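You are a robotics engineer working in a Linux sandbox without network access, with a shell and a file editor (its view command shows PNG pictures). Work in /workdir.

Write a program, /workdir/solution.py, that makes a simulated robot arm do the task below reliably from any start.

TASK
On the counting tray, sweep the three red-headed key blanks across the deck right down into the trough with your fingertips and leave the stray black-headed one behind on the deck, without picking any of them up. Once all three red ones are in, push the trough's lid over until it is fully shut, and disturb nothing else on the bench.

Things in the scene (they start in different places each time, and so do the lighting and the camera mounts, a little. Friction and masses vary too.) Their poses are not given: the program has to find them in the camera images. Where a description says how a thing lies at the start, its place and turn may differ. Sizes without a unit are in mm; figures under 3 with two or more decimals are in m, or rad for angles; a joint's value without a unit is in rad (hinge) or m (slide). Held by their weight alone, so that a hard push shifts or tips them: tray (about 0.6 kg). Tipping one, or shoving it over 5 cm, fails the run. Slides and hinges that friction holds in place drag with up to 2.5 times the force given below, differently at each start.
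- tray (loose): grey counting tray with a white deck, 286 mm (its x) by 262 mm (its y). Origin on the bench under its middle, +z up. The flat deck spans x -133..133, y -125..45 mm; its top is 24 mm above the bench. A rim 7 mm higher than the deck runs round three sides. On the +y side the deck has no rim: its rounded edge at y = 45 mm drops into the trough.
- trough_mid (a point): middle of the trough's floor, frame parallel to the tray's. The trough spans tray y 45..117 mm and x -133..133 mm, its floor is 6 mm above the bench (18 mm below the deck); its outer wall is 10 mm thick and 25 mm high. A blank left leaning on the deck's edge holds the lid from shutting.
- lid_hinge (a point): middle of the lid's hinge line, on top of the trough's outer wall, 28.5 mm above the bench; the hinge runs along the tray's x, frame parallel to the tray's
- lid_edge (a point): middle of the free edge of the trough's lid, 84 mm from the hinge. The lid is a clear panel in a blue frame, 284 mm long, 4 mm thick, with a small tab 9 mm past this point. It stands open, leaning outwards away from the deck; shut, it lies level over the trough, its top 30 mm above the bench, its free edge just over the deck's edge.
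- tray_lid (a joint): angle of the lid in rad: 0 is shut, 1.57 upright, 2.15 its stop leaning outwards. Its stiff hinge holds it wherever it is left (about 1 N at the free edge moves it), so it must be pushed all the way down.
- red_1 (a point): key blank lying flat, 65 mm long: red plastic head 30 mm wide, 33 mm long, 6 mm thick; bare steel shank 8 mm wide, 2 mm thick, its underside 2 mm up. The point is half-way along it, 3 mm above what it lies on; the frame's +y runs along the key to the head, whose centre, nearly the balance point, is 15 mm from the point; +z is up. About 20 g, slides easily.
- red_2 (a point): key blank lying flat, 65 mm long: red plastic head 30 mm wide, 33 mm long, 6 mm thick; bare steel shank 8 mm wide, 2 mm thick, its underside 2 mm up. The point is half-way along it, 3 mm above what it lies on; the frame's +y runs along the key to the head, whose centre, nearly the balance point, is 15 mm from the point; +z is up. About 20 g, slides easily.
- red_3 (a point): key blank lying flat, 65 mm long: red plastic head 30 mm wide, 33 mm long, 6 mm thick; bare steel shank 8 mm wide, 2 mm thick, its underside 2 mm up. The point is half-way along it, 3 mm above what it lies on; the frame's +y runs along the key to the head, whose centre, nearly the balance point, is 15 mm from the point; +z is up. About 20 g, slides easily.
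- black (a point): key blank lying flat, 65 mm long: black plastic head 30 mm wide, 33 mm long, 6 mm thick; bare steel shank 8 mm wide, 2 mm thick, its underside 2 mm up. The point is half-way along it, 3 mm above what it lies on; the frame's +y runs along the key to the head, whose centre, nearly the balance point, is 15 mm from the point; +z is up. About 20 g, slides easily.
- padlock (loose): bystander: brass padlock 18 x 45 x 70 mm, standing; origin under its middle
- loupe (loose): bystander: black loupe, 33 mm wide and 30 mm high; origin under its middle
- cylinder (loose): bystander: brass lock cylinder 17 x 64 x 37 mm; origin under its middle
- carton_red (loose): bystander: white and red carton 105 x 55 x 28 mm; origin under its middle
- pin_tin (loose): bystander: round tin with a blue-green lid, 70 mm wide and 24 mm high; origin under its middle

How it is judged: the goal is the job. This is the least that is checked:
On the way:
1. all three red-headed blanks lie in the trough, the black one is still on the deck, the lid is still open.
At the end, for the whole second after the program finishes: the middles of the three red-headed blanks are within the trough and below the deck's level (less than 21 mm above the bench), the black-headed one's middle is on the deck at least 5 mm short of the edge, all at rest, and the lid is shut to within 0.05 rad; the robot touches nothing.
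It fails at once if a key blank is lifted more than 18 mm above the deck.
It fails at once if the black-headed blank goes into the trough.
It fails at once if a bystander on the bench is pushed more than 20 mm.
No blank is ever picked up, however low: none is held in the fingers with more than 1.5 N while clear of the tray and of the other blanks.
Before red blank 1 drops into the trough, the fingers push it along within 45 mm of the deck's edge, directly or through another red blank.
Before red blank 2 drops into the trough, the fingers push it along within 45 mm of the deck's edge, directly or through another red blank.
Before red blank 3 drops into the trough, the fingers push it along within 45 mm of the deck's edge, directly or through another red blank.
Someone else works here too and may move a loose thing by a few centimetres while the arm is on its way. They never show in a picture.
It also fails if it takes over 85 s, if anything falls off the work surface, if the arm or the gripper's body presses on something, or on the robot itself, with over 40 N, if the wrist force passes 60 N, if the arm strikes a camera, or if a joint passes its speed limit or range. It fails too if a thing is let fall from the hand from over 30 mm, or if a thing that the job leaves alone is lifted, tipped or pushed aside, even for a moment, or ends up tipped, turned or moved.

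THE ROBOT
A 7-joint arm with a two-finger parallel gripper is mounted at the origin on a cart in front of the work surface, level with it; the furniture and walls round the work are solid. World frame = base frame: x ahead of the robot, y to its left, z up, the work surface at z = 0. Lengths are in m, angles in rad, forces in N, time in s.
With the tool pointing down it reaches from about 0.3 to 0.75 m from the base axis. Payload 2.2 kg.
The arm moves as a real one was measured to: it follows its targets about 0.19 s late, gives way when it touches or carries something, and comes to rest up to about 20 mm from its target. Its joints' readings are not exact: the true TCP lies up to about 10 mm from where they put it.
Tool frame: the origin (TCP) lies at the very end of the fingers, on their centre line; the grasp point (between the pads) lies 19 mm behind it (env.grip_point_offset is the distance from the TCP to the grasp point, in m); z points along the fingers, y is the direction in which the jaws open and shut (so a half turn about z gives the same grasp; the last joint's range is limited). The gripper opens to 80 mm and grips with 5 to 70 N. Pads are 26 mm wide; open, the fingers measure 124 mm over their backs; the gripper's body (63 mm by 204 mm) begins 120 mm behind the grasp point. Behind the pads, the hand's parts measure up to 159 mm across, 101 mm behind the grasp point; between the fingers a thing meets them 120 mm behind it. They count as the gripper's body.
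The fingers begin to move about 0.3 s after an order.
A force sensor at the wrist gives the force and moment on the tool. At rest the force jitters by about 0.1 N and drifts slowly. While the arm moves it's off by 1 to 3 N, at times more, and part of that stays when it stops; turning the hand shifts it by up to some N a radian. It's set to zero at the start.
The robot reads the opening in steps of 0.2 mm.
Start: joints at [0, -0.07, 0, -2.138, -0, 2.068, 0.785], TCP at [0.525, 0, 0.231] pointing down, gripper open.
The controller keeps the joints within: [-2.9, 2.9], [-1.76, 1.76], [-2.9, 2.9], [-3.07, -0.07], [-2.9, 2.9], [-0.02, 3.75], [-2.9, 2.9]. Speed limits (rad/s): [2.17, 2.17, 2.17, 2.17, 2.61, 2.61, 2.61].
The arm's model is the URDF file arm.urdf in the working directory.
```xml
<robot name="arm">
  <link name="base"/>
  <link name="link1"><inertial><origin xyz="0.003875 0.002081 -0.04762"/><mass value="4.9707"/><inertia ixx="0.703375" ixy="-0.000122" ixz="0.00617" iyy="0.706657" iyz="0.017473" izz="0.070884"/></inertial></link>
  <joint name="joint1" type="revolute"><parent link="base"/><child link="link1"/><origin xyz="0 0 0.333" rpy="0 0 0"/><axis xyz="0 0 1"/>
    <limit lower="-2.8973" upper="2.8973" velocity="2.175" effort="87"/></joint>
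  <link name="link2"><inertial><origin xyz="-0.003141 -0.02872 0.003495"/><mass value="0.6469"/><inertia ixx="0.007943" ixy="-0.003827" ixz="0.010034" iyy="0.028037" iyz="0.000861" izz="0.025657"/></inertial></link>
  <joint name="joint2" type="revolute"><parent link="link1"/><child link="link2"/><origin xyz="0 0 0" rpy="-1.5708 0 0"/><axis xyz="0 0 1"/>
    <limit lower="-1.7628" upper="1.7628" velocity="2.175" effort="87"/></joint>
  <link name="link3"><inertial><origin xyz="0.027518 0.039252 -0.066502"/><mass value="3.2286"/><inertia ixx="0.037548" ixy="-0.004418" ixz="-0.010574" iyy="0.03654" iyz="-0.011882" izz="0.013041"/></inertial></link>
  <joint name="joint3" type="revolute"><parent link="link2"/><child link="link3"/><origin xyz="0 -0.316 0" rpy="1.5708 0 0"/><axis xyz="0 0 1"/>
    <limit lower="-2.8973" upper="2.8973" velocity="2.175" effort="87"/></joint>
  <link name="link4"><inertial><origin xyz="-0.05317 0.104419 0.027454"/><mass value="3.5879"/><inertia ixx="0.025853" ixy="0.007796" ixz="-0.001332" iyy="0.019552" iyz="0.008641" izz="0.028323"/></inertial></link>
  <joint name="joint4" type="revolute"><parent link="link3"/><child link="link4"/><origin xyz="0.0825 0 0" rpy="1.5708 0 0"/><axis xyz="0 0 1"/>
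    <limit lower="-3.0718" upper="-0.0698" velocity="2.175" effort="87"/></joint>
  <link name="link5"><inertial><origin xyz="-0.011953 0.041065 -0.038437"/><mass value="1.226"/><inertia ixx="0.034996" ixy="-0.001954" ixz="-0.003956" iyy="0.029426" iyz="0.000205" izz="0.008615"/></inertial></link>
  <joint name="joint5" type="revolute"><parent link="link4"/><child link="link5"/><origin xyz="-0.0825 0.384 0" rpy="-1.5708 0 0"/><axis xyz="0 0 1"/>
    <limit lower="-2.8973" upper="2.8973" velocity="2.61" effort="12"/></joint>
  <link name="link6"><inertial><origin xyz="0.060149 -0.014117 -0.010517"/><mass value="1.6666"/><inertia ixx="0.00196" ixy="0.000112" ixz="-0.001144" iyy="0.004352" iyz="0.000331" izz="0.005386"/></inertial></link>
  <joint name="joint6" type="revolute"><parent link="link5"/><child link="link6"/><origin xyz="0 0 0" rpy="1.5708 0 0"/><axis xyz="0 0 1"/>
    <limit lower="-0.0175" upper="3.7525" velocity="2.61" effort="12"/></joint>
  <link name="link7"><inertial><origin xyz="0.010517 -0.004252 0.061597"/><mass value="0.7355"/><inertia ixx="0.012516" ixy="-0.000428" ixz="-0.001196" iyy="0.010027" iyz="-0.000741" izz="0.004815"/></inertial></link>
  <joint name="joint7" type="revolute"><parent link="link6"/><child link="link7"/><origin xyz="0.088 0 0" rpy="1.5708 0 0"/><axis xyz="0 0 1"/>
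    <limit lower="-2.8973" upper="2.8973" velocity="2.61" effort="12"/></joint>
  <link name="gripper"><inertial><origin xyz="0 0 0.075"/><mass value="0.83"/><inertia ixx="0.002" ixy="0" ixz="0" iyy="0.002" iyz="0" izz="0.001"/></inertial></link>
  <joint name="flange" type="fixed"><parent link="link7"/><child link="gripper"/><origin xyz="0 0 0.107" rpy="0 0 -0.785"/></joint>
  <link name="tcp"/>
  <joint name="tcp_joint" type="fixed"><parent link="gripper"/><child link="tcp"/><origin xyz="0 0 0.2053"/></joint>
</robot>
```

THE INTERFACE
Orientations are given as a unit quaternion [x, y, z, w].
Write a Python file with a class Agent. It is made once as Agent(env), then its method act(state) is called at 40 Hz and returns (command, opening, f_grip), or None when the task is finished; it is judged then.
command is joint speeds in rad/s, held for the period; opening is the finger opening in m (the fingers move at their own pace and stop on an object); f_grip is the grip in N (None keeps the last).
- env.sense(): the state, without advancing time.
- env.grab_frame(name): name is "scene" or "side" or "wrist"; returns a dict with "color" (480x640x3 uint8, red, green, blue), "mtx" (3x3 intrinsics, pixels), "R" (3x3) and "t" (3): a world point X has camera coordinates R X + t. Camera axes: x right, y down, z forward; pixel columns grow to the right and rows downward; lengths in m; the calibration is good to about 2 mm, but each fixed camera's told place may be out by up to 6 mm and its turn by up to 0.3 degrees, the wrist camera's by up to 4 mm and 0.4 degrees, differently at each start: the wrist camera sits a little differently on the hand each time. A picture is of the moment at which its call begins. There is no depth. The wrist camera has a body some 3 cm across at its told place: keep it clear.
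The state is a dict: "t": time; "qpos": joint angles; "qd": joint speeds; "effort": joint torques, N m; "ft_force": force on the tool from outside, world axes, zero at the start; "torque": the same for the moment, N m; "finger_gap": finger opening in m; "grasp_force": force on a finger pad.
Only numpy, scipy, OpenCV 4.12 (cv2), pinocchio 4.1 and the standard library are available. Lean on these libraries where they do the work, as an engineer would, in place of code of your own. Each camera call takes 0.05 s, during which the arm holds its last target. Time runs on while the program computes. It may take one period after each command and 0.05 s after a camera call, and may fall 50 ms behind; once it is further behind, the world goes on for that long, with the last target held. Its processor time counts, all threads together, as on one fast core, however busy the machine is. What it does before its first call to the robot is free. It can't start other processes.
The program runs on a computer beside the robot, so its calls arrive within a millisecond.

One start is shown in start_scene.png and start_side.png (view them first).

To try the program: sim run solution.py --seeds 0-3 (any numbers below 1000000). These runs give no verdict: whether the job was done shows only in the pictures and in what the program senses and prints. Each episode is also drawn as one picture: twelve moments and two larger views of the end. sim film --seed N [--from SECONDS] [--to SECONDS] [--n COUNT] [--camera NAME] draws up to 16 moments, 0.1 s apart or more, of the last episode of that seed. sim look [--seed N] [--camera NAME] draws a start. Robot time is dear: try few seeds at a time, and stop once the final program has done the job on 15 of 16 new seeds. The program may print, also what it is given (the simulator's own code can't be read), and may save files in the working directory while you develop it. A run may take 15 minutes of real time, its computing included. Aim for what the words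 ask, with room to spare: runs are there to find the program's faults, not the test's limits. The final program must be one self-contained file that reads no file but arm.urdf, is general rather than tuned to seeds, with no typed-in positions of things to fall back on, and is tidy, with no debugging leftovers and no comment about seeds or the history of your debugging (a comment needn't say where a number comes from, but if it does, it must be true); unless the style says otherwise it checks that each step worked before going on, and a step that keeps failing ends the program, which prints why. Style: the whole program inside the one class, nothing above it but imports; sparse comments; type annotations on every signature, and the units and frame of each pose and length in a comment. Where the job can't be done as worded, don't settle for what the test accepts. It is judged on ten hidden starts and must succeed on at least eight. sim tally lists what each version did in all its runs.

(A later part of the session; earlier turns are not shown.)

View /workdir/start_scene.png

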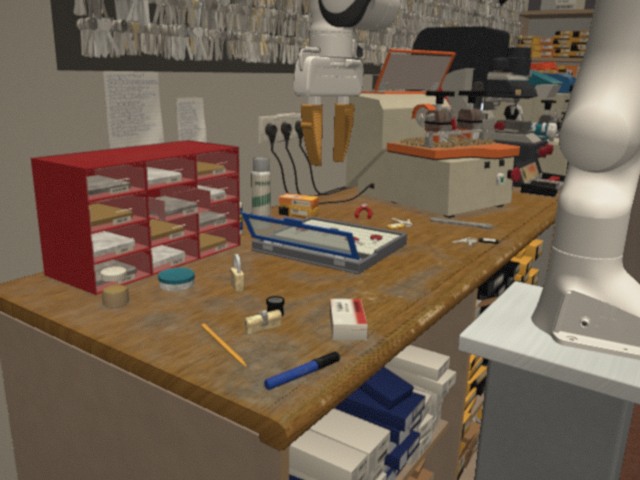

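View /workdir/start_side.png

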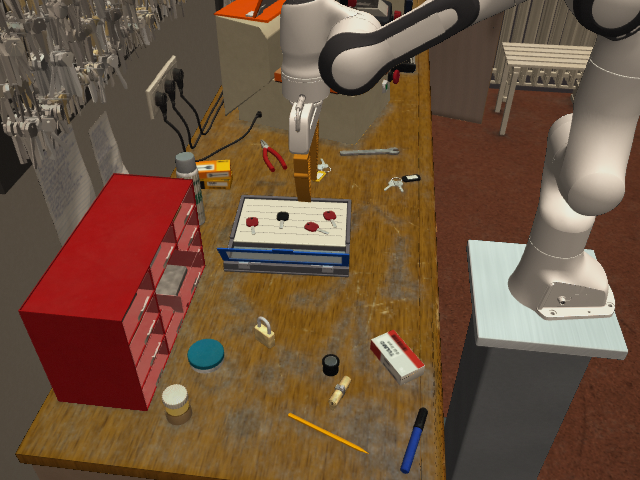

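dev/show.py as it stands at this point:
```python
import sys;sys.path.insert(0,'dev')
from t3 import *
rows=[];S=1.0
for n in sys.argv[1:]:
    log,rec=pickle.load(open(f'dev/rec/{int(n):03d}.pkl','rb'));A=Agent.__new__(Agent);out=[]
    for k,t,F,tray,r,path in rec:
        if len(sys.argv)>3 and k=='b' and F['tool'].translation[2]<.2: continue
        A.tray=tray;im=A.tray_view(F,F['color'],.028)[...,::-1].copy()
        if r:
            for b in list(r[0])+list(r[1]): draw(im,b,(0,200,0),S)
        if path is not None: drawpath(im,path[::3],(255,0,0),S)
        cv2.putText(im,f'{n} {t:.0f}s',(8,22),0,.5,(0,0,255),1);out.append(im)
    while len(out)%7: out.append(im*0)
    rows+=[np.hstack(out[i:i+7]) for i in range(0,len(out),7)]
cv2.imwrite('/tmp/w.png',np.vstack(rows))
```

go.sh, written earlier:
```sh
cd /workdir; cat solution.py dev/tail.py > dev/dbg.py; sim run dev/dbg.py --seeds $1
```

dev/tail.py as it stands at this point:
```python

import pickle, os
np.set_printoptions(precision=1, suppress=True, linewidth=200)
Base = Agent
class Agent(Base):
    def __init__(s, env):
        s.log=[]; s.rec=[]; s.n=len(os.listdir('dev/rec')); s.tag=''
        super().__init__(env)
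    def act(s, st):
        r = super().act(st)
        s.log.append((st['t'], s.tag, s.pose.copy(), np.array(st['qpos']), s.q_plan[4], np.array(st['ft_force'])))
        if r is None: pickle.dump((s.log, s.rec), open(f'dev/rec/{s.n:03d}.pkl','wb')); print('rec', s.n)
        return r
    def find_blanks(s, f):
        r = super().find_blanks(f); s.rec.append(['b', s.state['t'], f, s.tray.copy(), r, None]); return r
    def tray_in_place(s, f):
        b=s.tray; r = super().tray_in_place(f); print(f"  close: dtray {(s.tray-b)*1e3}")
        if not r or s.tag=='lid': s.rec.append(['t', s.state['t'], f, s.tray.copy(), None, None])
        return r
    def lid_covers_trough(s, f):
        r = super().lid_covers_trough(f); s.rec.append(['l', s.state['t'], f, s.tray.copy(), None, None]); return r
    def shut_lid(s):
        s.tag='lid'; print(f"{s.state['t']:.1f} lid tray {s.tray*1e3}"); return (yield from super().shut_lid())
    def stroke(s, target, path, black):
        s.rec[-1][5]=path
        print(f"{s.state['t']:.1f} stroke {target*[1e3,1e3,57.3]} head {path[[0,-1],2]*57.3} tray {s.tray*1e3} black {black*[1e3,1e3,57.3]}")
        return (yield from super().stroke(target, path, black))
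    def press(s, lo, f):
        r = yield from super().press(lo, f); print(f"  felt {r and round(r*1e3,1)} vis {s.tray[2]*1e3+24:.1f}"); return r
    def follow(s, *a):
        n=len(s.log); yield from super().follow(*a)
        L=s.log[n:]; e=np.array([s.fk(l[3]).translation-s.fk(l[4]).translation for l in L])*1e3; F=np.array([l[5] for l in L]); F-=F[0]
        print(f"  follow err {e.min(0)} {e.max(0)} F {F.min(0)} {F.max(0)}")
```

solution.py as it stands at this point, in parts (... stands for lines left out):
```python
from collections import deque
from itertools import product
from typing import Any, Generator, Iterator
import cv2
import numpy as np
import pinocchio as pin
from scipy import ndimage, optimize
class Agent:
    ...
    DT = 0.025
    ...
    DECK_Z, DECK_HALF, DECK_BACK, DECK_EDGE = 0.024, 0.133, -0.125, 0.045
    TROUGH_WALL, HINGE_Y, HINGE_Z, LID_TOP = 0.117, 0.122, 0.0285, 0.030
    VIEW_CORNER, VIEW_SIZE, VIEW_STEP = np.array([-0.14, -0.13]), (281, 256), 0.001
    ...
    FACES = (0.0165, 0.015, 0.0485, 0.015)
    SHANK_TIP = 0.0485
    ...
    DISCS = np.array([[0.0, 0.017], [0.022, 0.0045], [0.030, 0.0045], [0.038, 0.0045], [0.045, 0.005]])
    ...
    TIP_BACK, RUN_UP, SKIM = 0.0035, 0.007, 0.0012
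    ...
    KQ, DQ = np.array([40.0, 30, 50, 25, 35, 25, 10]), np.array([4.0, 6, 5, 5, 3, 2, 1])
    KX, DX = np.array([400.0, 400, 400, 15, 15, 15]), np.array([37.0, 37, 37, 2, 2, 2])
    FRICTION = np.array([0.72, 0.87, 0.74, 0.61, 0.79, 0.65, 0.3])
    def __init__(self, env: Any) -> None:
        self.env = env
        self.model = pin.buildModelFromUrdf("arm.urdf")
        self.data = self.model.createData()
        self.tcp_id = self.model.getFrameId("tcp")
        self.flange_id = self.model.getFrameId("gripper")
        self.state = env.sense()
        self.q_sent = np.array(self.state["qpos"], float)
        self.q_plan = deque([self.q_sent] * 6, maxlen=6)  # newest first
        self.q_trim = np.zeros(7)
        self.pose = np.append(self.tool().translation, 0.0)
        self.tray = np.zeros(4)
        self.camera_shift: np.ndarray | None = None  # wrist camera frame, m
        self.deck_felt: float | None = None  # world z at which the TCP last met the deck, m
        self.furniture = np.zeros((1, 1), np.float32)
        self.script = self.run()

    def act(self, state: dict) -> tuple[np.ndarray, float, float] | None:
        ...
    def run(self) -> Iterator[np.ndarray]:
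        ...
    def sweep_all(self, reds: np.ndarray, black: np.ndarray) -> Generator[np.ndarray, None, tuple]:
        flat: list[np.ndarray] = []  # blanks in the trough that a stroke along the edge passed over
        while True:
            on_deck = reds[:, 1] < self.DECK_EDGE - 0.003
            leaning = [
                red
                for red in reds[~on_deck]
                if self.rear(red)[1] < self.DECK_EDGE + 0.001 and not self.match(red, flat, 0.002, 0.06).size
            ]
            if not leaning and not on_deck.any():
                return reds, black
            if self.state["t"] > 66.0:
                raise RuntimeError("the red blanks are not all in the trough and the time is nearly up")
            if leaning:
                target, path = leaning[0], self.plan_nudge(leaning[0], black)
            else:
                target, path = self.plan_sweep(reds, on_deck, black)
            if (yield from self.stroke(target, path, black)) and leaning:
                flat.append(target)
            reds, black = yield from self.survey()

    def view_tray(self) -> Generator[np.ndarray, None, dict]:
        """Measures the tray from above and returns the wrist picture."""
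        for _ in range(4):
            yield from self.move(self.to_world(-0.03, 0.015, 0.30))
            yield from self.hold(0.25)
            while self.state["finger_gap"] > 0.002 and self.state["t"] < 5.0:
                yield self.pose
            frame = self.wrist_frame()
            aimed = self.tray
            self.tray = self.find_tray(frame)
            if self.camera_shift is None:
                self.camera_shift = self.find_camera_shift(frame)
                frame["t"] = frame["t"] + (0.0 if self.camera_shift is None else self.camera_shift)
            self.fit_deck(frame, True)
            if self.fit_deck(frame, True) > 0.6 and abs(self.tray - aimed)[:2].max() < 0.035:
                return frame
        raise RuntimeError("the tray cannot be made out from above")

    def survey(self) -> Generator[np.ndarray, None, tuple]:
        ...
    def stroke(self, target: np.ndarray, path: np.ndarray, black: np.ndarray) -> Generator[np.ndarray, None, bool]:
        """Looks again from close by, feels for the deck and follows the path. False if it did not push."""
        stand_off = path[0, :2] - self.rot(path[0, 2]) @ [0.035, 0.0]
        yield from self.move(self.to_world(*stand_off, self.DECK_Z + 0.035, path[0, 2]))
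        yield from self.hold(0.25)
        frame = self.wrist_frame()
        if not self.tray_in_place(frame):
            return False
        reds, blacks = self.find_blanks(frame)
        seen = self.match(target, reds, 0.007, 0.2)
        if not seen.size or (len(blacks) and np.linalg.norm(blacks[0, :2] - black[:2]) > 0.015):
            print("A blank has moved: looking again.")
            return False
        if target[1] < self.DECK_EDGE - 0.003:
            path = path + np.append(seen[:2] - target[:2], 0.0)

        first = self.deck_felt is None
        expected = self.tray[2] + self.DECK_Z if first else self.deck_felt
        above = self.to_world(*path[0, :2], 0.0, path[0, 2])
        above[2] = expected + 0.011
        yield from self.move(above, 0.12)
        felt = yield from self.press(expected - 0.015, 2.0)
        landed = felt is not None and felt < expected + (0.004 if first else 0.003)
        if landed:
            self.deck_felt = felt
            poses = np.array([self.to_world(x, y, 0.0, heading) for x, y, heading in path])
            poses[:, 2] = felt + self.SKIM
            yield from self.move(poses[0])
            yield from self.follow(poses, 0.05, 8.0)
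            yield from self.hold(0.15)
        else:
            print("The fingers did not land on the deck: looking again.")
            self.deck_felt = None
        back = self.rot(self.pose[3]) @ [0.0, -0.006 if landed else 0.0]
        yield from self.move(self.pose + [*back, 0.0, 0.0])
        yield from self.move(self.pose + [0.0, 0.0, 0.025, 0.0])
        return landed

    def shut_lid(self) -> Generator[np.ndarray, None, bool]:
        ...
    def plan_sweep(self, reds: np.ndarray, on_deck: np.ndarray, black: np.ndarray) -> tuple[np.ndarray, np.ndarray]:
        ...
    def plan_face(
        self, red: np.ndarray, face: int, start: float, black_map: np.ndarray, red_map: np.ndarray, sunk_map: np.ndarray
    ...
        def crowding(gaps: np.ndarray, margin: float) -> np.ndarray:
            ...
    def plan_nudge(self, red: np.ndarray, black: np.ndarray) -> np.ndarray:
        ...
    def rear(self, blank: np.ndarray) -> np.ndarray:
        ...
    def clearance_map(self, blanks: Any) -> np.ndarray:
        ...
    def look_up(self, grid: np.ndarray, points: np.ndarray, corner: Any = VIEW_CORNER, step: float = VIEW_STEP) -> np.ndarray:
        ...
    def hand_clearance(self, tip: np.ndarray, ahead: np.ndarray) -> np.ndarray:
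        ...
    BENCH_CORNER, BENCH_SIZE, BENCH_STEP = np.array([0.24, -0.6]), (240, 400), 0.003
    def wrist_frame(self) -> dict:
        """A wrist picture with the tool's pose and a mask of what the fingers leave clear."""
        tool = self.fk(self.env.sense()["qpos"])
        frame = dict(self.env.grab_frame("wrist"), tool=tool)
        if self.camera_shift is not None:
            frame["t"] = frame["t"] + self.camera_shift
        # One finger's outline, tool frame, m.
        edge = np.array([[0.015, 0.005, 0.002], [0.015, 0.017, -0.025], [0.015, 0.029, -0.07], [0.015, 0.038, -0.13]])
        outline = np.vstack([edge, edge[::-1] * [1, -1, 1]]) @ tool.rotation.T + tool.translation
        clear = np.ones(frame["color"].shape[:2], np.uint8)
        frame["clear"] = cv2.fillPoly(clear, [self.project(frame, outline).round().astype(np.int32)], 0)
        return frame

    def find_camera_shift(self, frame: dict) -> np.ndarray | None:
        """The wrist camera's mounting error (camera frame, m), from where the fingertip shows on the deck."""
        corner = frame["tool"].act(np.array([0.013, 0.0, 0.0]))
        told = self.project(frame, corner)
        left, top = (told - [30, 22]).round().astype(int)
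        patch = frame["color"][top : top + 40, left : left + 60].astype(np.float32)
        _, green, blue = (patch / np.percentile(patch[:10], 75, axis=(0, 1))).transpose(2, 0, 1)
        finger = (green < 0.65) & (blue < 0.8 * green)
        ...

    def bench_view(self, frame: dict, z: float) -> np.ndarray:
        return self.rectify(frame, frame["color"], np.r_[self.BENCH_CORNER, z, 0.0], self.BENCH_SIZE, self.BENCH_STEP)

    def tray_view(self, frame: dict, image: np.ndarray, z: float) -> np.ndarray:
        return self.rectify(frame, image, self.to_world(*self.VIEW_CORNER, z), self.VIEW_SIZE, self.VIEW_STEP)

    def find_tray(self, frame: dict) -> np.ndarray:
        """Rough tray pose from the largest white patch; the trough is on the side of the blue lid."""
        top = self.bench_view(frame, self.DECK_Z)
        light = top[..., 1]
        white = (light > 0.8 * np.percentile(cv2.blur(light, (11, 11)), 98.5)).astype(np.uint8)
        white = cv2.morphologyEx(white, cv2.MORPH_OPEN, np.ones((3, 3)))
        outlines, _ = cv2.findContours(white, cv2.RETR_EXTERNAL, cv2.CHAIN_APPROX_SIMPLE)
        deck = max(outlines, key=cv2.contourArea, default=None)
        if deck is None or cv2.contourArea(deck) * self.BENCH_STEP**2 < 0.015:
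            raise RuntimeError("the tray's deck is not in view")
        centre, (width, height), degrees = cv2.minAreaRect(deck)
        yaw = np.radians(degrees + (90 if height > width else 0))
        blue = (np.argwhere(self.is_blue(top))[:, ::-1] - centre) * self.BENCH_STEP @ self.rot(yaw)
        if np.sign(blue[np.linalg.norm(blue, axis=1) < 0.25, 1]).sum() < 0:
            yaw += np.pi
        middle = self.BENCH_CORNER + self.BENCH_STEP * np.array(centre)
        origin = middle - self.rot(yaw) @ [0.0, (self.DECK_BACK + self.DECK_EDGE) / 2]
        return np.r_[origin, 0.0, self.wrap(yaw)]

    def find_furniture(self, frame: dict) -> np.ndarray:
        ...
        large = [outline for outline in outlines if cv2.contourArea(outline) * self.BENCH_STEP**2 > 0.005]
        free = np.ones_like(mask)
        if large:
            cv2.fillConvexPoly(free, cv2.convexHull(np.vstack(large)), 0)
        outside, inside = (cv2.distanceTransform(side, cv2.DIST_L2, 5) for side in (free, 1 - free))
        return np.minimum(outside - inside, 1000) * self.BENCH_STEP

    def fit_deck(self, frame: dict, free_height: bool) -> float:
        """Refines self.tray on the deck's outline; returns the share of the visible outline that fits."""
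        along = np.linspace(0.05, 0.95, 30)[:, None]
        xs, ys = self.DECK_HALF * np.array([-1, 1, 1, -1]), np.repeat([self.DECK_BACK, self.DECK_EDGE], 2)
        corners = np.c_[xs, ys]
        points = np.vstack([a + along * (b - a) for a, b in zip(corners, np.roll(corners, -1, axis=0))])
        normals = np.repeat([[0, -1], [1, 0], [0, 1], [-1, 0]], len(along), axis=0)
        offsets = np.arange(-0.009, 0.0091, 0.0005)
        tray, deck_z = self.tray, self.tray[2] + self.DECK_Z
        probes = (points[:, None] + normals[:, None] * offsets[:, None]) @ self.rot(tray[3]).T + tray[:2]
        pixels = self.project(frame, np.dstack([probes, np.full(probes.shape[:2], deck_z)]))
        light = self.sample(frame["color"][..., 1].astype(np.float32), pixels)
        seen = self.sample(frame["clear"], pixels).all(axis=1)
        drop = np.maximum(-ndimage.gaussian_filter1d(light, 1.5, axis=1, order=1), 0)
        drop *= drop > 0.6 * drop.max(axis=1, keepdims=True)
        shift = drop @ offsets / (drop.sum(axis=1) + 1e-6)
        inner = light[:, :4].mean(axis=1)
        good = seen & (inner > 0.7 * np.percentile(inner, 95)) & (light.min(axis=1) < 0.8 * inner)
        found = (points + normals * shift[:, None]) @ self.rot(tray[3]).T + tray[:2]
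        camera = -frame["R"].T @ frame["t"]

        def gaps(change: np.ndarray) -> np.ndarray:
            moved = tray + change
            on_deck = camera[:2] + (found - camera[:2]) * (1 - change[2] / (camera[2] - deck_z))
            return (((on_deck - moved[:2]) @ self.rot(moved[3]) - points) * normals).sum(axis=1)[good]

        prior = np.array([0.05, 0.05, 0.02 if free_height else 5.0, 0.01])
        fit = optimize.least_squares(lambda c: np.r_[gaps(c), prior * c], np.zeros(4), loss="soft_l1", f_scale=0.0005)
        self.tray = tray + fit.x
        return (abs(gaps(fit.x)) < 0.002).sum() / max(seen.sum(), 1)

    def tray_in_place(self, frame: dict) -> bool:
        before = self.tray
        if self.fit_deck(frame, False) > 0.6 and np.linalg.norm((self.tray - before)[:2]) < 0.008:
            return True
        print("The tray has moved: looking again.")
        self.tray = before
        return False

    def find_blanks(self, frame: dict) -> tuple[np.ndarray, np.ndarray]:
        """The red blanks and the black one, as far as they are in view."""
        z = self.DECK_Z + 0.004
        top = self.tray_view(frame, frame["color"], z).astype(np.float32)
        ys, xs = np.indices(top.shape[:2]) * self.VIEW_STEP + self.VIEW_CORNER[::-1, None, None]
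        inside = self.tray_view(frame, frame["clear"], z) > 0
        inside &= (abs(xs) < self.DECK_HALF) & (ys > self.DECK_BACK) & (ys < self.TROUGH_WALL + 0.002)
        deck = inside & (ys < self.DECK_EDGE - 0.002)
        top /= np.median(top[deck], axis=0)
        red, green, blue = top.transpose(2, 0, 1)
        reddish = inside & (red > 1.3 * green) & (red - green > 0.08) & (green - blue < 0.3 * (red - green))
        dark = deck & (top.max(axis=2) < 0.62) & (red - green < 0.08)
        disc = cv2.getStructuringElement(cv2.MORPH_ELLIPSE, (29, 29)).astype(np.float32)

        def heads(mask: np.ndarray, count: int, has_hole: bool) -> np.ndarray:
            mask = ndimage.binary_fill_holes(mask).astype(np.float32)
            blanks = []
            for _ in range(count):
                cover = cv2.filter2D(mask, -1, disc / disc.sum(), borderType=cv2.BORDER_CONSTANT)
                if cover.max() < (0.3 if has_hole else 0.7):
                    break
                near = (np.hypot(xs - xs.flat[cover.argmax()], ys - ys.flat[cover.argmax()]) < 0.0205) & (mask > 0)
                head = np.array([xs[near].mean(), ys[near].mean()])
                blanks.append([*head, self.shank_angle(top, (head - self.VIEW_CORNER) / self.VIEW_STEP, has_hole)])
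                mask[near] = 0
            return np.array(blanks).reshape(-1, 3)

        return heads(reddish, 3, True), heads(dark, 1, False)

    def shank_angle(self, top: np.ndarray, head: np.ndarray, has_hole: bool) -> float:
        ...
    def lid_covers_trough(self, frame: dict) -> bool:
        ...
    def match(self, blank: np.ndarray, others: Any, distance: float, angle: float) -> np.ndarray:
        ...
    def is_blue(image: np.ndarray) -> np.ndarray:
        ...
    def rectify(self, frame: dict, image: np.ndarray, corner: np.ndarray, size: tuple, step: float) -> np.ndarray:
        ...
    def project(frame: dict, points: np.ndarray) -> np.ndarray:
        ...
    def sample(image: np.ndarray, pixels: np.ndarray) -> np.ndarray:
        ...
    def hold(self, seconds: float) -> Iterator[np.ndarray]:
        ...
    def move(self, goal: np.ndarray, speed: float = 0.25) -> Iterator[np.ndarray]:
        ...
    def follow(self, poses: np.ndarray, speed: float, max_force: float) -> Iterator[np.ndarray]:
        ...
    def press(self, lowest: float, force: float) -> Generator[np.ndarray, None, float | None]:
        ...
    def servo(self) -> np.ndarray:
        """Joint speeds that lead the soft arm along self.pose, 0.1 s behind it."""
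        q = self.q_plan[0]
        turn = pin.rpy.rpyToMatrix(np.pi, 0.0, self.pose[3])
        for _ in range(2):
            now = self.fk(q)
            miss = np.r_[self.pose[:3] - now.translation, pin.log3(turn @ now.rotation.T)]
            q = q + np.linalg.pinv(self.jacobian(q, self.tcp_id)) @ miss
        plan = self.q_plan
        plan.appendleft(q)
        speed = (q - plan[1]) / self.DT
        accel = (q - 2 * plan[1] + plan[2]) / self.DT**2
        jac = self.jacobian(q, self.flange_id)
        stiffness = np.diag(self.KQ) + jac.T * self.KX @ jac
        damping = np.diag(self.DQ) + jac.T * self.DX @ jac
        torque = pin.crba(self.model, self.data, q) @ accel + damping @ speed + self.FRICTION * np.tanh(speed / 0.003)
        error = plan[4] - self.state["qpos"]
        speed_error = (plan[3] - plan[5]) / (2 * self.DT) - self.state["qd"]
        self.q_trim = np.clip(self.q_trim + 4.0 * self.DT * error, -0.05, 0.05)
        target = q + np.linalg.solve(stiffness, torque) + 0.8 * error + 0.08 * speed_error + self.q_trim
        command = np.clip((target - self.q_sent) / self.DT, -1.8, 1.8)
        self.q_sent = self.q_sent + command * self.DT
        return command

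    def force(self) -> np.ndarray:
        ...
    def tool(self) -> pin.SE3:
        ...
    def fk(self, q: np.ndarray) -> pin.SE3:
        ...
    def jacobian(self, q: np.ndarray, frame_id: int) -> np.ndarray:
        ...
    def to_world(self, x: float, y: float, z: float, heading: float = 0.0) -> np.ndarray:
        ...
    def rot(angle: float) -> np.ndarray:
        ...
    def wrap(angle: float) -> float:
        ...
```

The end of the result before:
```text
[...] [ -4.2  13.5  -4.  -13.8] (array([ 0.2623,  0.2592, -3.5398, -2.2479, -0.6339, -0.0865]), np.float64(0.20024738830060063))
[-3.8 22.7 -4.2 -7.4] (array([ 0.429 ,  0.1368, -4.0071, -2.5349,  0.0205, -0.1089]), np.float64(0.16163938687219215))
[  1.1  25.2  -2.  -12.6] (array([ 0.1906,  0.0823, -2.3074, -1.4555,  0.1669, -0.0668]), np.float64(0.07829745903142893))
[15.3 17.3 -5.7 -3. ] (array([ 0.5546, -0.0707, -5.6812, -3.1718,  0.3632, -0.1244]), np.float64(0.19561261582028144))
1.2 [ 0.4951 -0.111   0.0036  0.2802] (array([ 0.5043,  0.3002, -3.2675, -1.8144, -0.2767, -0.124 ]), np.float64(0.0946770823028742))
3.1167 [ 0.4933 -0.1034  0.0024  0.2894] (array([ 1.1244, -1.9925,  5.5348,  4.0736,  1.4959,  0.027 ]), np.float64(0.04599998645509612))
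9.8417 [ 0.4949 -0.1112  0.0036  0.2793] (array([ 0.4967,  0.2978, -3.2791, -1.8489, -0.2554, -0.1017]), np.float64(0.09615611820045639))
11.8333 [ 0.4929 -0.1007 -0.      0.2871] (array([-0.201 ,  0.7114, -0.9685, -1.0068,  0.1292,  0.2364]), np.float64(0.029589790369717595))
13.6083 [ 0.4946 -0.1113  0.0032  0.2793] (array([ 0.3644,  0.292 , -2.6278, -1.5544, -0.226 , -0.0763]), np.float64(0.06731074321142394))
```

```bash
cd /workdir; python3 - <<'E'
s=open('solution.py').read()
def rep(a,b):
    global s
    assert s.count(a)==1,a
    s=s.replace(a,b)
rep('''        self.deck_felt: float''','''        self.tilt = np.zeros(3)  # world rotation vector from the hand as read to the hand as seen
        self.tilt_taken_out = np.zeros(3)
        self.deck_felt: float''')
rep('''        frame["clear"] = cv2.fillPoly(clear, [self.project(frame, outline).round().astype(np.int32)], 0)
        return frame
''','''        frame["clear"] = cv2.fillPoly(clear, [self.project(frame, outline).round().astype(np.int32)], 0)
        return self.tilted(frame, self.tilt)

    @staticmethod
    def tilted(frame: dict, tilt: np.ndarray) -> dict:
        """The wrist frame with hand and camera turned about the TCP by a world rotation vector."""
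        turn, tool = pin.exp3(tilt), frame["tool"]
        rotation = frame["R"] @ turn.T
        shift = (frame["R"] - rotation) @ tool.translation
        return dict(frame, R=rotation, t=frame["t"] + shift, tool=pin.SE3(turn @ tool.rotation, tool.translation))
''')
rep('''    def fit_deck(self, frame: dict, free_height: bool) -> float:
        """Refines self.tray on the deck's outline; returns the share of the visible outline that fits."""
''','''    def fit_deck(self, frame: dict, whole: bool) -> float:
        """Refines the tray's pose on the deck's outline; returns the share of the visible outline that fits.

        With the whole deck in view it also refines the tray's height and the hand's tilt.
        """
''')
rep('''        camera = -frame["R"].T @ frame["t"]

        def gaps(change: np.ndarray) -> np.ndarray:
            moved = tray + change
            on_deck = camera[:2] + (found - camera[:2]) * (1 - change[2] / (camera[2] - deck_z))
            return (((on_deck - moved[:2]) @ self.rot(moved[3]) - points) * normals).sum(axis=1)[good]

        prior = np.array([0.05, 0.05, 0.02 if free_height else 5.0, 0.01])
        fit = optimize.least_squares(lambda c: np.r_[gaps(c), prior * c], np.zeros(4), loss="soft_l1", f_scale=0.0005)
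        self.tray = tray + fit.x
        return''','''        sights = np.c_[found, np.full(len(found), deck_z)] @ frame["R"].T + frame["t"]

        def gaps(change: np.ndarray) -> np.ndarray:
            moved, view = tray + change[:4], self.tilted(frame, np.append(change[4:], 0.0))
            camera, rays = -view["t"] @ view["R"], sights @ view["R"]
            on_deck = camera[:2] + rays[:, :2] * (moved[2] + self.DECK_Z - camera[2]) / rays[:, 2:]
            return (((on_deck - moved[:2]) @ self.rot(moved[3]) - points) * normals).sum(axis=1)[good]

        prior = np.array([0.02, 0.02, 0.02, 0.005, 0.005, 0.005] if whole else [0.05, 0.05, 100, 0.01, 100, 100])
        fit = optimize.least_squares(lambda c: np.r_[gaps(c), prior * c], np.zeros(6), loss="soft_l1", f_scale=0.0005)
        self.tray = tray + fit.x[:4]
        self.tilt = self.tilt + np.append(fit.x[4:], 0.0)
        frame.update(self.tilted(frame, np.append(fit.x[4:], 0.0)))
        return''')
rep('''        if self.fit_deck(frame, False) > 0.6 and np.linalg.norm((self.tray - before)[:2]) < 0.008:
''','''        self.fit_deck(frame, False)
        if self.fit_deck(frame, False) > 0.7:
''')
rep('''        turn = pin.rpy.rpyToMatrix(np.pi, 0.0, self.pose[3])
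''','''        self.tilt_taken_out += np.clip(0.1 * (self.tilt - self.tilt_taken_out), -0.001, 0.001)
        turn = pin.exp3(-self.tilt_taken_out) @ pin.rpy.rpyToMatrix(np.pi, 0.0, self.pose[3])
''')
rep('''        while True:
            on_deck''','''        misses = 0
        while True:
            on_deck''')
rep('''            if (yield from self.stroke(target, path, black)) and leaning:
                flat.append(target)
''','''            pushed = yield from self.stroke(target, path, black)
            misses = 0 if pushed else misses + 1
            if misses == 4:
                raise RuntimeError("the fingers cannot be set down behind the blank")
            if pushed and leaning:
                flat.append(target)
''')
rep('''            if self.fit_deck(frame, True) > 0.6 and abs(self.tray - aimed)[:2].max() < 0.035:''','''            if self.fit_deck(frame, True) > 0.7 and abs(self.tray - aimed)[:2].max() < 0.03:''')
rep('''            self.tray = self.find_tray(frame)
''','''            self.tray = self.find_tray(frame)
''')
open('solution.py','w').write(s)
E
sed -i 's/tray {s.tray\*1e3} black/tray {s.tray*1e3} tilt {s.tilt[:2]*57.3} black/' dev/tail.py
python3 dev/t3.py | grep '^1'; bash dev/go.sh 1; python3 dev/show.py 1
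```

View /tmp/w.png

```text
1.0 [ 0.4935 -0.1019  0.0008  0.2778] [-1.1126  3.4439 -0.7966 -8.6111] [-0.3664 -7.9294 -0.7966  0.5211]
1.0 [ 0.5166 -0.2175  0.0009 -0.2811] [-2.6348 22.2037 -0.8749 -1.4488] [-1.5268 -9.1319 -0.8749 -2.6881]
1.0 [ 0.5279 -0.101   0.0017  0.1774] [-0.3146 -0.6333 -1.6658 -6.0393] [  1.2304 -10.4012  -1.6658   2.4351]
1.0 [ 0.5374  0.0219  0.0025 -0.1878] [-1.9994  4.9713 -2.4615  0.1849] [  1.5303 -10.5841  -2.4615  -3.3598]
1.0 [ 0.5448  0.022   0.0058 -0.2669] [-8.5541 13.7984 -5.7663 -4.0314] [-0.4337 -5.8751 -5.7663  0.6633]
1.0 [ 0.5495 -0.1251  0.0025 -0.2271] [-0.9857  7.2995 -2.5059  2.8376] [ -1.759  -16.0249  -2.5059   0.2735]
1.0 [ 0.5669 -0.119  -0.0009  0.1029] [ -1.3005   2.7567   0.9368 -12.2475] [  3.4078 -11.1902   0.9368  -0.7007]
1.0 [ 0.5711 -0.1326 -0.0012 -0.1253] [-4.0752 11.7959  1.1975 -5.5342] [  0.0905 -11.67     1.1975  -1.6796]
1.0 [ 0.5669 -0.1916 -0.001  -0.2018] [  1.2955  18.755    1.0278 -12.2544] [ 0.3344 -6.6682  1.0278 -2.2117]
1.0 [ 0.5783 -0.1412 -0.0021 -0.2776] [12.3985  2.2744  2.1064 -0.6762] [ -2.7147 -16.1218   2.1064  -0.6762]
seed 1: ran (39.38 s, 0.8 s of it while the program computed)
  peaks (forces smoothed over 0.04 s; joint_speed as a share of its limit): {'wrist_N': 10.39, 'joint_speed': 0.38}
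  printed:
    1.2 stroke [ -3.5  11.5 175.2] head [-4.8 -8.6] tray [ 495.5 -104.2    0.7  277.8] tilt [1.4 0. ] black [ 90.8 -26.8 -88.1]
      close: dtray [-0.8  2.8  0.  11.7]
      felt 25.9 vis 24.7
      follow err [-1.1 -0.3 -0.9] [0.6 0.7 0. ] F [-1.2 -1.5 -1.6] [1.  0.6 0.5]
    9.7 stroke [-96.9 -61.3  84.1] head [-5.9  0. ] tray [ 494.6 -104.9    1.1  278. ] tilt [1.3 0.2] black [ 90.9 -26.7 -88.2]
      close: dtray [-2.   6.2  0.  14.4]
      felt 25.7 vis 25.1
      follow err [-1.2 -0.5 -0.8] [0.5 0.8 0.1] F [-1.3 -0.9 -1.6] [0.8 1.2 0.6]
    19.8 stroke [  28.8  -46.6 -103.7] head [-13.7  -8.6] tray [ 495.2 -101.5   -0.2  276.6] tilt [1.9 0.2] black [ 90.7 -26.9 -88.1]
      close: dtray [-0.8  1.7  0.   3.4]
      felt 26.4 vis 23.8
      follow err [-1.  -0.5 -1. ] [0.5 1.1 0.1] F [-0.3 -1.4 -2.3] [1.8 0.8 0.3]
    30.1 lid tray [ 495.3 -101.4   -0.2  276.6]
      close: dtray [ 8.4  4.1 -0.   6.2]
      follow err [-1.2 -0.6 -2. ] [1.4 1.9 1. ] F [-2.1 -0.9  0. ] [0.  2.1 3.4]
      felt 30.9 vis 23.8
    Done: three red blanks in the trough, the black one on the deck, the lid shut.
    rec 1
seed 1 drawn, picture: /workdir/pics/film_13_1.png
1 run
```

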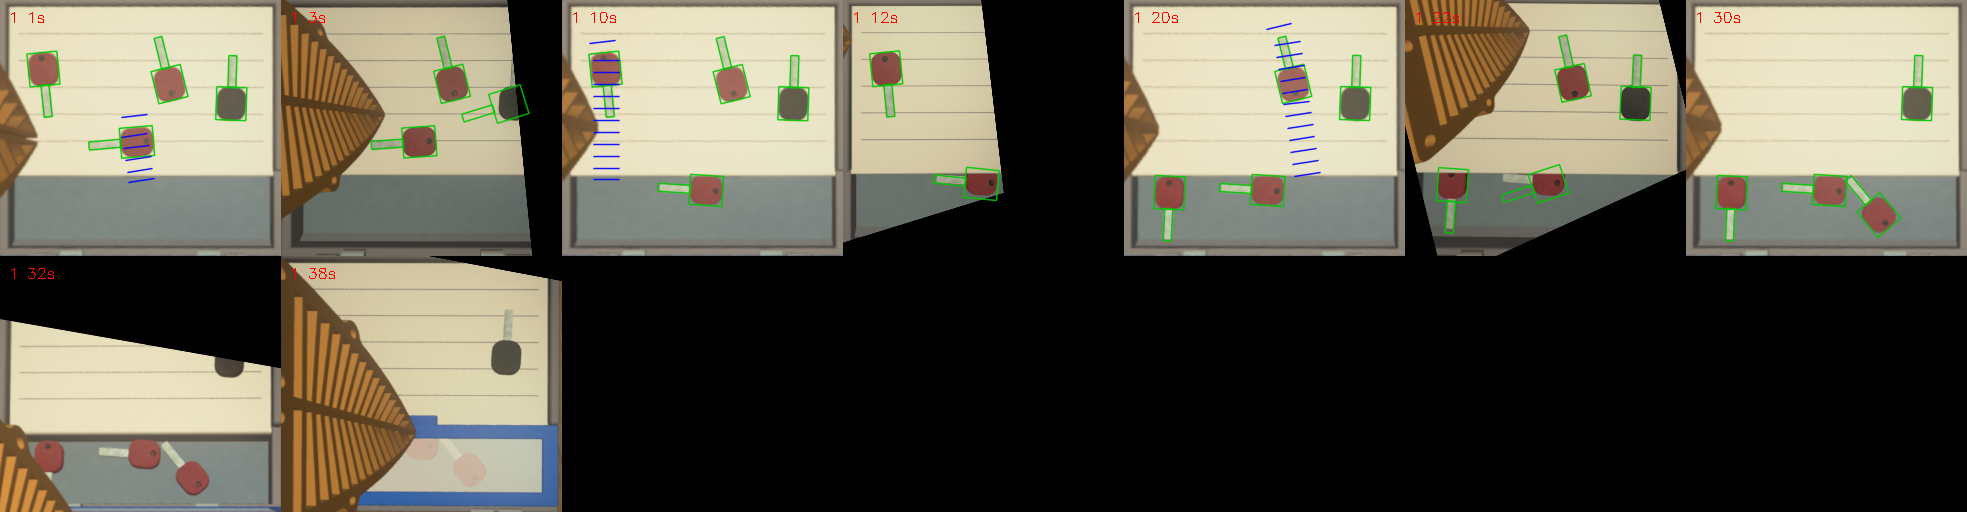

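```bash
cd /workdir; sim film --seed 1 --from 32 --to 38 --n 12 --camera scene; python3 - <<'E'
s=open('solution.py').read()
def rep(a,b):
    global s
    assert s.count(a)==1,a
    s=s.replace(a,b)
rep('''            yield from self.hold(0.25)
            while self.state["finger_gap"] > 0.002 and self.state["t"] < 5.0:
                yield self.pose
''','''            while self.state["finger_gap"] > 0.002:
                if self.state["t"] > 5.0:
                    raise RuntimeError("the fingers do not shut")
                yield self.pose
            yield from self.hold(0.25)
''')
rep('''        before = self.tray
        self.fit_deck(frame, False)
''','''        """Follows the tray in a close view, if it is within 15 mm of where it was."""
        before, reach = self.tray, 15  # top-view pixels
        light = self.tray_view(frame, frame["color"], self.DECK_Z)[..., 1]
        clear = self.tray_view(frame, frame["clear"], self.DECK_Z) > 0
        white = np.where(light > 0.75 * np.percentile(light[clear], 90), 1, -1) * clear
        ys, xs = self.view_grid()
        deck = (abs(xs) < self.DECK_HALF) & (ys > self.DECK_BACK) & (ys < self.DECK_EDGE)
        overlap = cv2.matchTemplate(np.pad(white, reach).astype(np.float32), deck.astype(np.float32), cv2.TM_CCORR)
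        shifts = np.indices(overlap.shape)[::-1].reshape(2, -1).T - reach
        shift = shifts[(overlap.ravel() - 25 * np.linalg.norm(shifts, axis=1)).argmax()]
        self.tray = self.to_world(*shift * self.VIEW_STEP, 0.0)
        self.fit_deck(frame, False)
''')
rep('''        ys, xs = np.indices(top.shape[:2]) * self.VIEW_STEP + self.VIEW_CORNER[::-1, None, None]
''','''        ys, xs = self.view_grid()
''')
rep('''    def find_tray(self''','''    def view_grid(self) -> np.ndarray:
        """Tray y and x, m, of each pixel of the tray's top view."""
        return np.indices(self.VIEW_SIZE[::-1]) * self.VIEW_STEP + self.VIEW_CORNER[::-1, None, None]

    def find_tray(self''')
open('solution.py','w').write(s)
E
bash dev/go.sh 0,15,23,11;  python3 dev/show.py 2 3 4 5
```

View /tmp/w.png

```text
picture: /workdir/pics/part_0_1.png
seed 0: ran (46.98 s, 0.68 s of it while the program computed)
  peaks (forces smoothed over 0.04 s; joint_speed as a share of its limit): {'wrist_N': 9.81, 'joint_speed': 0.4}
  printed:
    1.4 stroke [ 90.2 -18.3  64.1] head [-25.9  -8.6] tray [ 519.9 -215.1   -0.9 -283.2] tilt [ 2.1 -0.4] black [-93.9 -54.9  84.7]
      close: dtray [-2.5 -4.8  0.  13.2]
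      felt 27.0 vis 23.1
      follow err [-1.1 -0.8 -0.9] [0.3 1.6 0.5] F [-2.6 -1.4 -1.7] [0.9 2.7 0.4]
    10.8 stroke [ 37.3 -66.5 101.4] head [11.4  8.6] tray [ 515.8 -219.3    1.9 -280.7] tilt [1.2 0.2] black [-93.4 -54.6  84.1]
      close: dtray [-2.3  2.9  0.   6.6]
      felt 26.7 vis 25.9
      follow err [-0.9 -0.7 -1. ] [0.4 1.2 0.2] F [-0.1 -1.5 -2.2] [1.8 0.6 0.4]
    20.9 stroke [-26.   -7.4 -93.4] head [-3.4  0. ] tray [ 515.4 -218.3    1.5 -280.1] tilt [1.4 0.2] black [-93.4 -54.6  84.2]
      close: dtray [0.6 3.6 0.  7.9]
      felt 26.2 vis 25.5
      follow err [-1.  -0.7 -0.9] [0.4 1.2 0.1] F [-1.4 -1.5 -1.6] [0.7 0.8 0.2]
    30.3 stroke [-23.6  92.6 -92.7] head [0. 0.] tray [ 517.4 -217.1    0.9 -281.5] tilt [ 1.7 -0.1] black [-93.6 -54.8  84.4]
      close: dtray [ 4.5  1.2 -0.   8.5]
      felt 26.1 vis 24.9
      follow err [-0.6 -1.3 -0.9] [ 0.4  1.2 -0.5] F [-0.7 -1.  -1.4] [0.9 1.4 0.2]
    37.7 lid tray [ 518.3 -217.9    1.5 -282.5]
      close: dtray [ 8.8  0.9 -0.   4.9]
      follow err [-0.8 -0.4 -2.1] [1.6 2.8 1.1] F [-1.4 -0.6  0. ] [0.6 1.8 4. ]
      felt 31.3 vis 25.5
    Done: three red blanks in the trough, the black one on the deck, the lid shut.
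    rec 2
seed 15: ran (41.84 s, 0.64 s of it while the program computed)
  peaks (forces smoothed over 0.04 s; joint_speed as a share of its limit): {'wrist_N': 9.85, 'joint_speed': 0.46}
  printed:
    1.4 stroke [ 99.  -23.4  91.3] head [1.3 8.6] tray [ 544.1   22.7    2.6 -266.8] tilt [1.9 0.2] black [-30.4   4.1   7.2]
      close: dtray [-1.8 -2.   0.   8. ]
      felt 26.6 vis 26.6
      follow err [-1.5 -1.6 -1. ] [0.7 1.  0.9] F [-0.9 -1.4 -1.7] [1.3 1.1 0.3]
    11.1 stroke [ 41.7 -44.6 102.9] head [12.9  8.6] tray [ 544.2   21.5    3.7 -267.7] tilt [1.6 0.1] black [-30.3   4.1   7.2]
      close: dtray [-2.1  1.   0.   8.2]
      felt 26.3 vis 27.7
      follow err [-0.9 -0.5 -0.9] [0.4 1.8 0.9] F [-0.6 -2.4 -2.3] [2.2 1.4 0.4]
    21.5 stroke [-95.6 -84.2 -10.8] head [-10.8   0. ] tray [ 541.6   19.9    4.3 -265.5] tilt [1.3 0.6] black [-29.9   4.3   7.1]
      close: dtray [ 0.8  5.9 -0.  12.3]
      felt 25.4 vis 28.3
      follow err [-0.9 -0.8 -0.8] [0.4 1.4 0.4] F [-1.8 -1.  -1.5] [0.6 1.6 0.6]
    32.6 lid tray [ 544.3   22.8    3.  -267.5]
      close: dtray [ 7.   0.1 -0.   6. ]
      follow err [-0.5 -0.7 -1.5] [1.  1.9 1. ] F [-1.5 -0.   0. ] [0.8 2.4 2.8]
      felt 31.2 vis 27.0
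    Done: three red blanks in the trough, the black one on the deck, the lid shut.
    rec 2
seed 23: ran (47.38 s, 0.82 s of it while the program computed)
  peaks (forces smoothed over 0.04 s; joint_speed as a share of its limit): {'wrist_N': 9.42, 'joint_speed': 0.58}
  printed:
    1.4 stroke [ 93.6 -18.5  83.7] head [-6.3  0. ] tray [ 550.7 -124.2    2.2 -226.5] tilt [ 3.1 -0. ] black [ -51.7  -83.6 -171.5]
      close: dtray [-0.1 -6.   0.   9.1]
      felt 27.1 vis 26.2
      follow err [-1.1 -0.9 -1. ] [0.5 2.1 1. ] F [-0.6 -1.7 -2.3] [1.9 0.8 1.3]
    10.7 stroke [ 34.9 -44.9  79.6] head [-10.4   0. ] tray [ 549.6 -129.8    6.5 -226.6] tilt [1.8 0.1] black [ -50.9  -83.2 -171.7]
      close: dtray [ 0.1  0.2 -0.   8.9]
      felt 26.6 vis 30.5
      follow err [-0.9 -1.7 -1. ] [0.7 2.3 0.8] F [-1.2 -1.8 -1.9] [1.5 1.5 0.6]
    20.5 stroke [ -7.4   4.  -99.5] head [80.5 -8.6] tray [ 549.3 -129.     5.6 -226.4] tilt [2.  0.2] black [ -51.1  -83.3 -171.7]
      close: dtray [ 0.5  1.4 -0.  10.3]
      felt 26.4 vis 29.6
    The fingers met something hard: stopping short.
      follow err [-1.1 -0.7 -1. ] [ 0.7  1.  -0.1] F [-0.1 -5.6 -3. ] [6.1 0.9 0.4]
    30.0 stroke [-42.1  26.4 172.4] head [-7.6 -8.6] tray [ 549.9 -128.4    5.3 -226.7] tilt [2.1 0.1] black [ -51.2  -83.3 -171.7]
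      close: dtray [ 5.5  1.6 -0.   6.1]
      felt 26.1 vis 29.3
      follow err [-0.8 -1.1 -0.9] [0.4 1.1 0.4] F [-0.7 -1.7 -1.6] [1.  0.7 0.5]
    38.1 lid tray [ 550.1 -128.7    5.4 -226.9]
      close: dtray [ 9.   1.8 -0.   5.5]
      follow err [-0.7 -0.5 -1.7] [1.3 1.9 0.9] F [-1.4 -0.9  0. ] [1.  1.7 2.7]
      felt 31.6 vis 29.4
    Done: three red blanks in the trough, the black one on the deck, the lid shut.
    rec 2
seed 11: ran (35.24 s, 1.12 s of it while the program computed)
  peaks (forces smoothed over 0.04 s; joint_speed as a share of its limit): {'wrist_N': 4.34, 'joint_speed': 0.37}
  printed:
    1.4 stroke [-27.2 -16.2  15.4] head [15.4  8.6] tray [ 577.2 -142.7   -0.5 -275.7] tilt [2.7 0.2] black [ 96.7 -20.7  91.9]
      close: dtray [ 0.6  0.7  0.  10. ]
      felt 26.4 vis 23.5
      follow err [-0.8 -0.4 -0.9] [0.5 0.9 0.1] F [-0.8 -1.9 -2.1] [1.5 0.9 0.3]
    10.4 stroke [-81.8 -42.2 110.2] head [20.2  8.6] tray [ 578.4 -143.9    0.6 -276.3] tilt [2.4 0. ] black [ 96.7 -20.8  92.2]
      close: dtray [ 0.8  2.9  0.  13.1]
      felt 26.1 vis 24.6
      follow err [-0.9 -0.6 -0.9] [0.4 1.1 0.1] F [-1.1 -1.  -2. ] [1.4 0.8 0.2]
    20.2 stroke [ 33.  -49.5 -64.4] head [25.6 -8.6] tray [ 580.  -142.3   -0.2 -278.1] tilt [ 2.7 -0.3] black [ 96.6 -20.7  92.2]
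    The tray has moved: looking again.
      close: dtray [0. 0. 0. 0.]
    23.8 stroke [ 33.1 -49.5 -65. ] head [25.  -8.6] tray [ 580.1 -142.7    0.1 -278.1] tilt [ 2.6 -0.3] black [ 96.6 -20.6  92.4]
    The tray has moved: looking again.
      close: dtray [0. 0. 0. 0.]
    27.4 stroke [ 33.  -49.6 -64.8] head [25.2 -8.6] tray [ 580.1 -142.6   -0.1 -278.3] tilt [ 2.7 -0.3] black [ 96.6 -20.7  92.4]
    The tray has moved: looking again.
      close: dtray [0. 0. 0. 0.]
    31.9 stroke [ 33.  -49.6 -64.5] head [25.5 -8.6] tray [ 580.2 -142.1   -0.2 -278.4] tilt [ 2.8 -0.3] black [ 96.6 -20.7  92.3]
    The tray has moved: looking again.
      close: dtray [0. 0. 0. 0.]
    Giving up: the fingers cannot be set down behind the blank
    rec 2
seed 0 drawn, picture: /workdir/pics/film_17_0.png
seed 11 drawn, picture: /workdir/pics/film_17_11.png
seed 15 drawn, picture: /workdir/pics/film_17_15.png
seed 23 drawn, picture: /workdir/pics/film_17_23.png
4 run
Traceback (most recent call last):
  File "/workdir/dev/show.py", line 5, in <module>
    log,rec=pickle.load(open(f'dev/rec/{int(n):03d}.pkl','rb'));A=Agent.__new__(Agent);out=[]
                        ~~~~^^^^^^^^^^^^^^^^^^^^^^^^^^^^^^^^^^
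FileNotFoundError: [Errno 2] No such file or directory: 'dev/rec/003.pkl'
```

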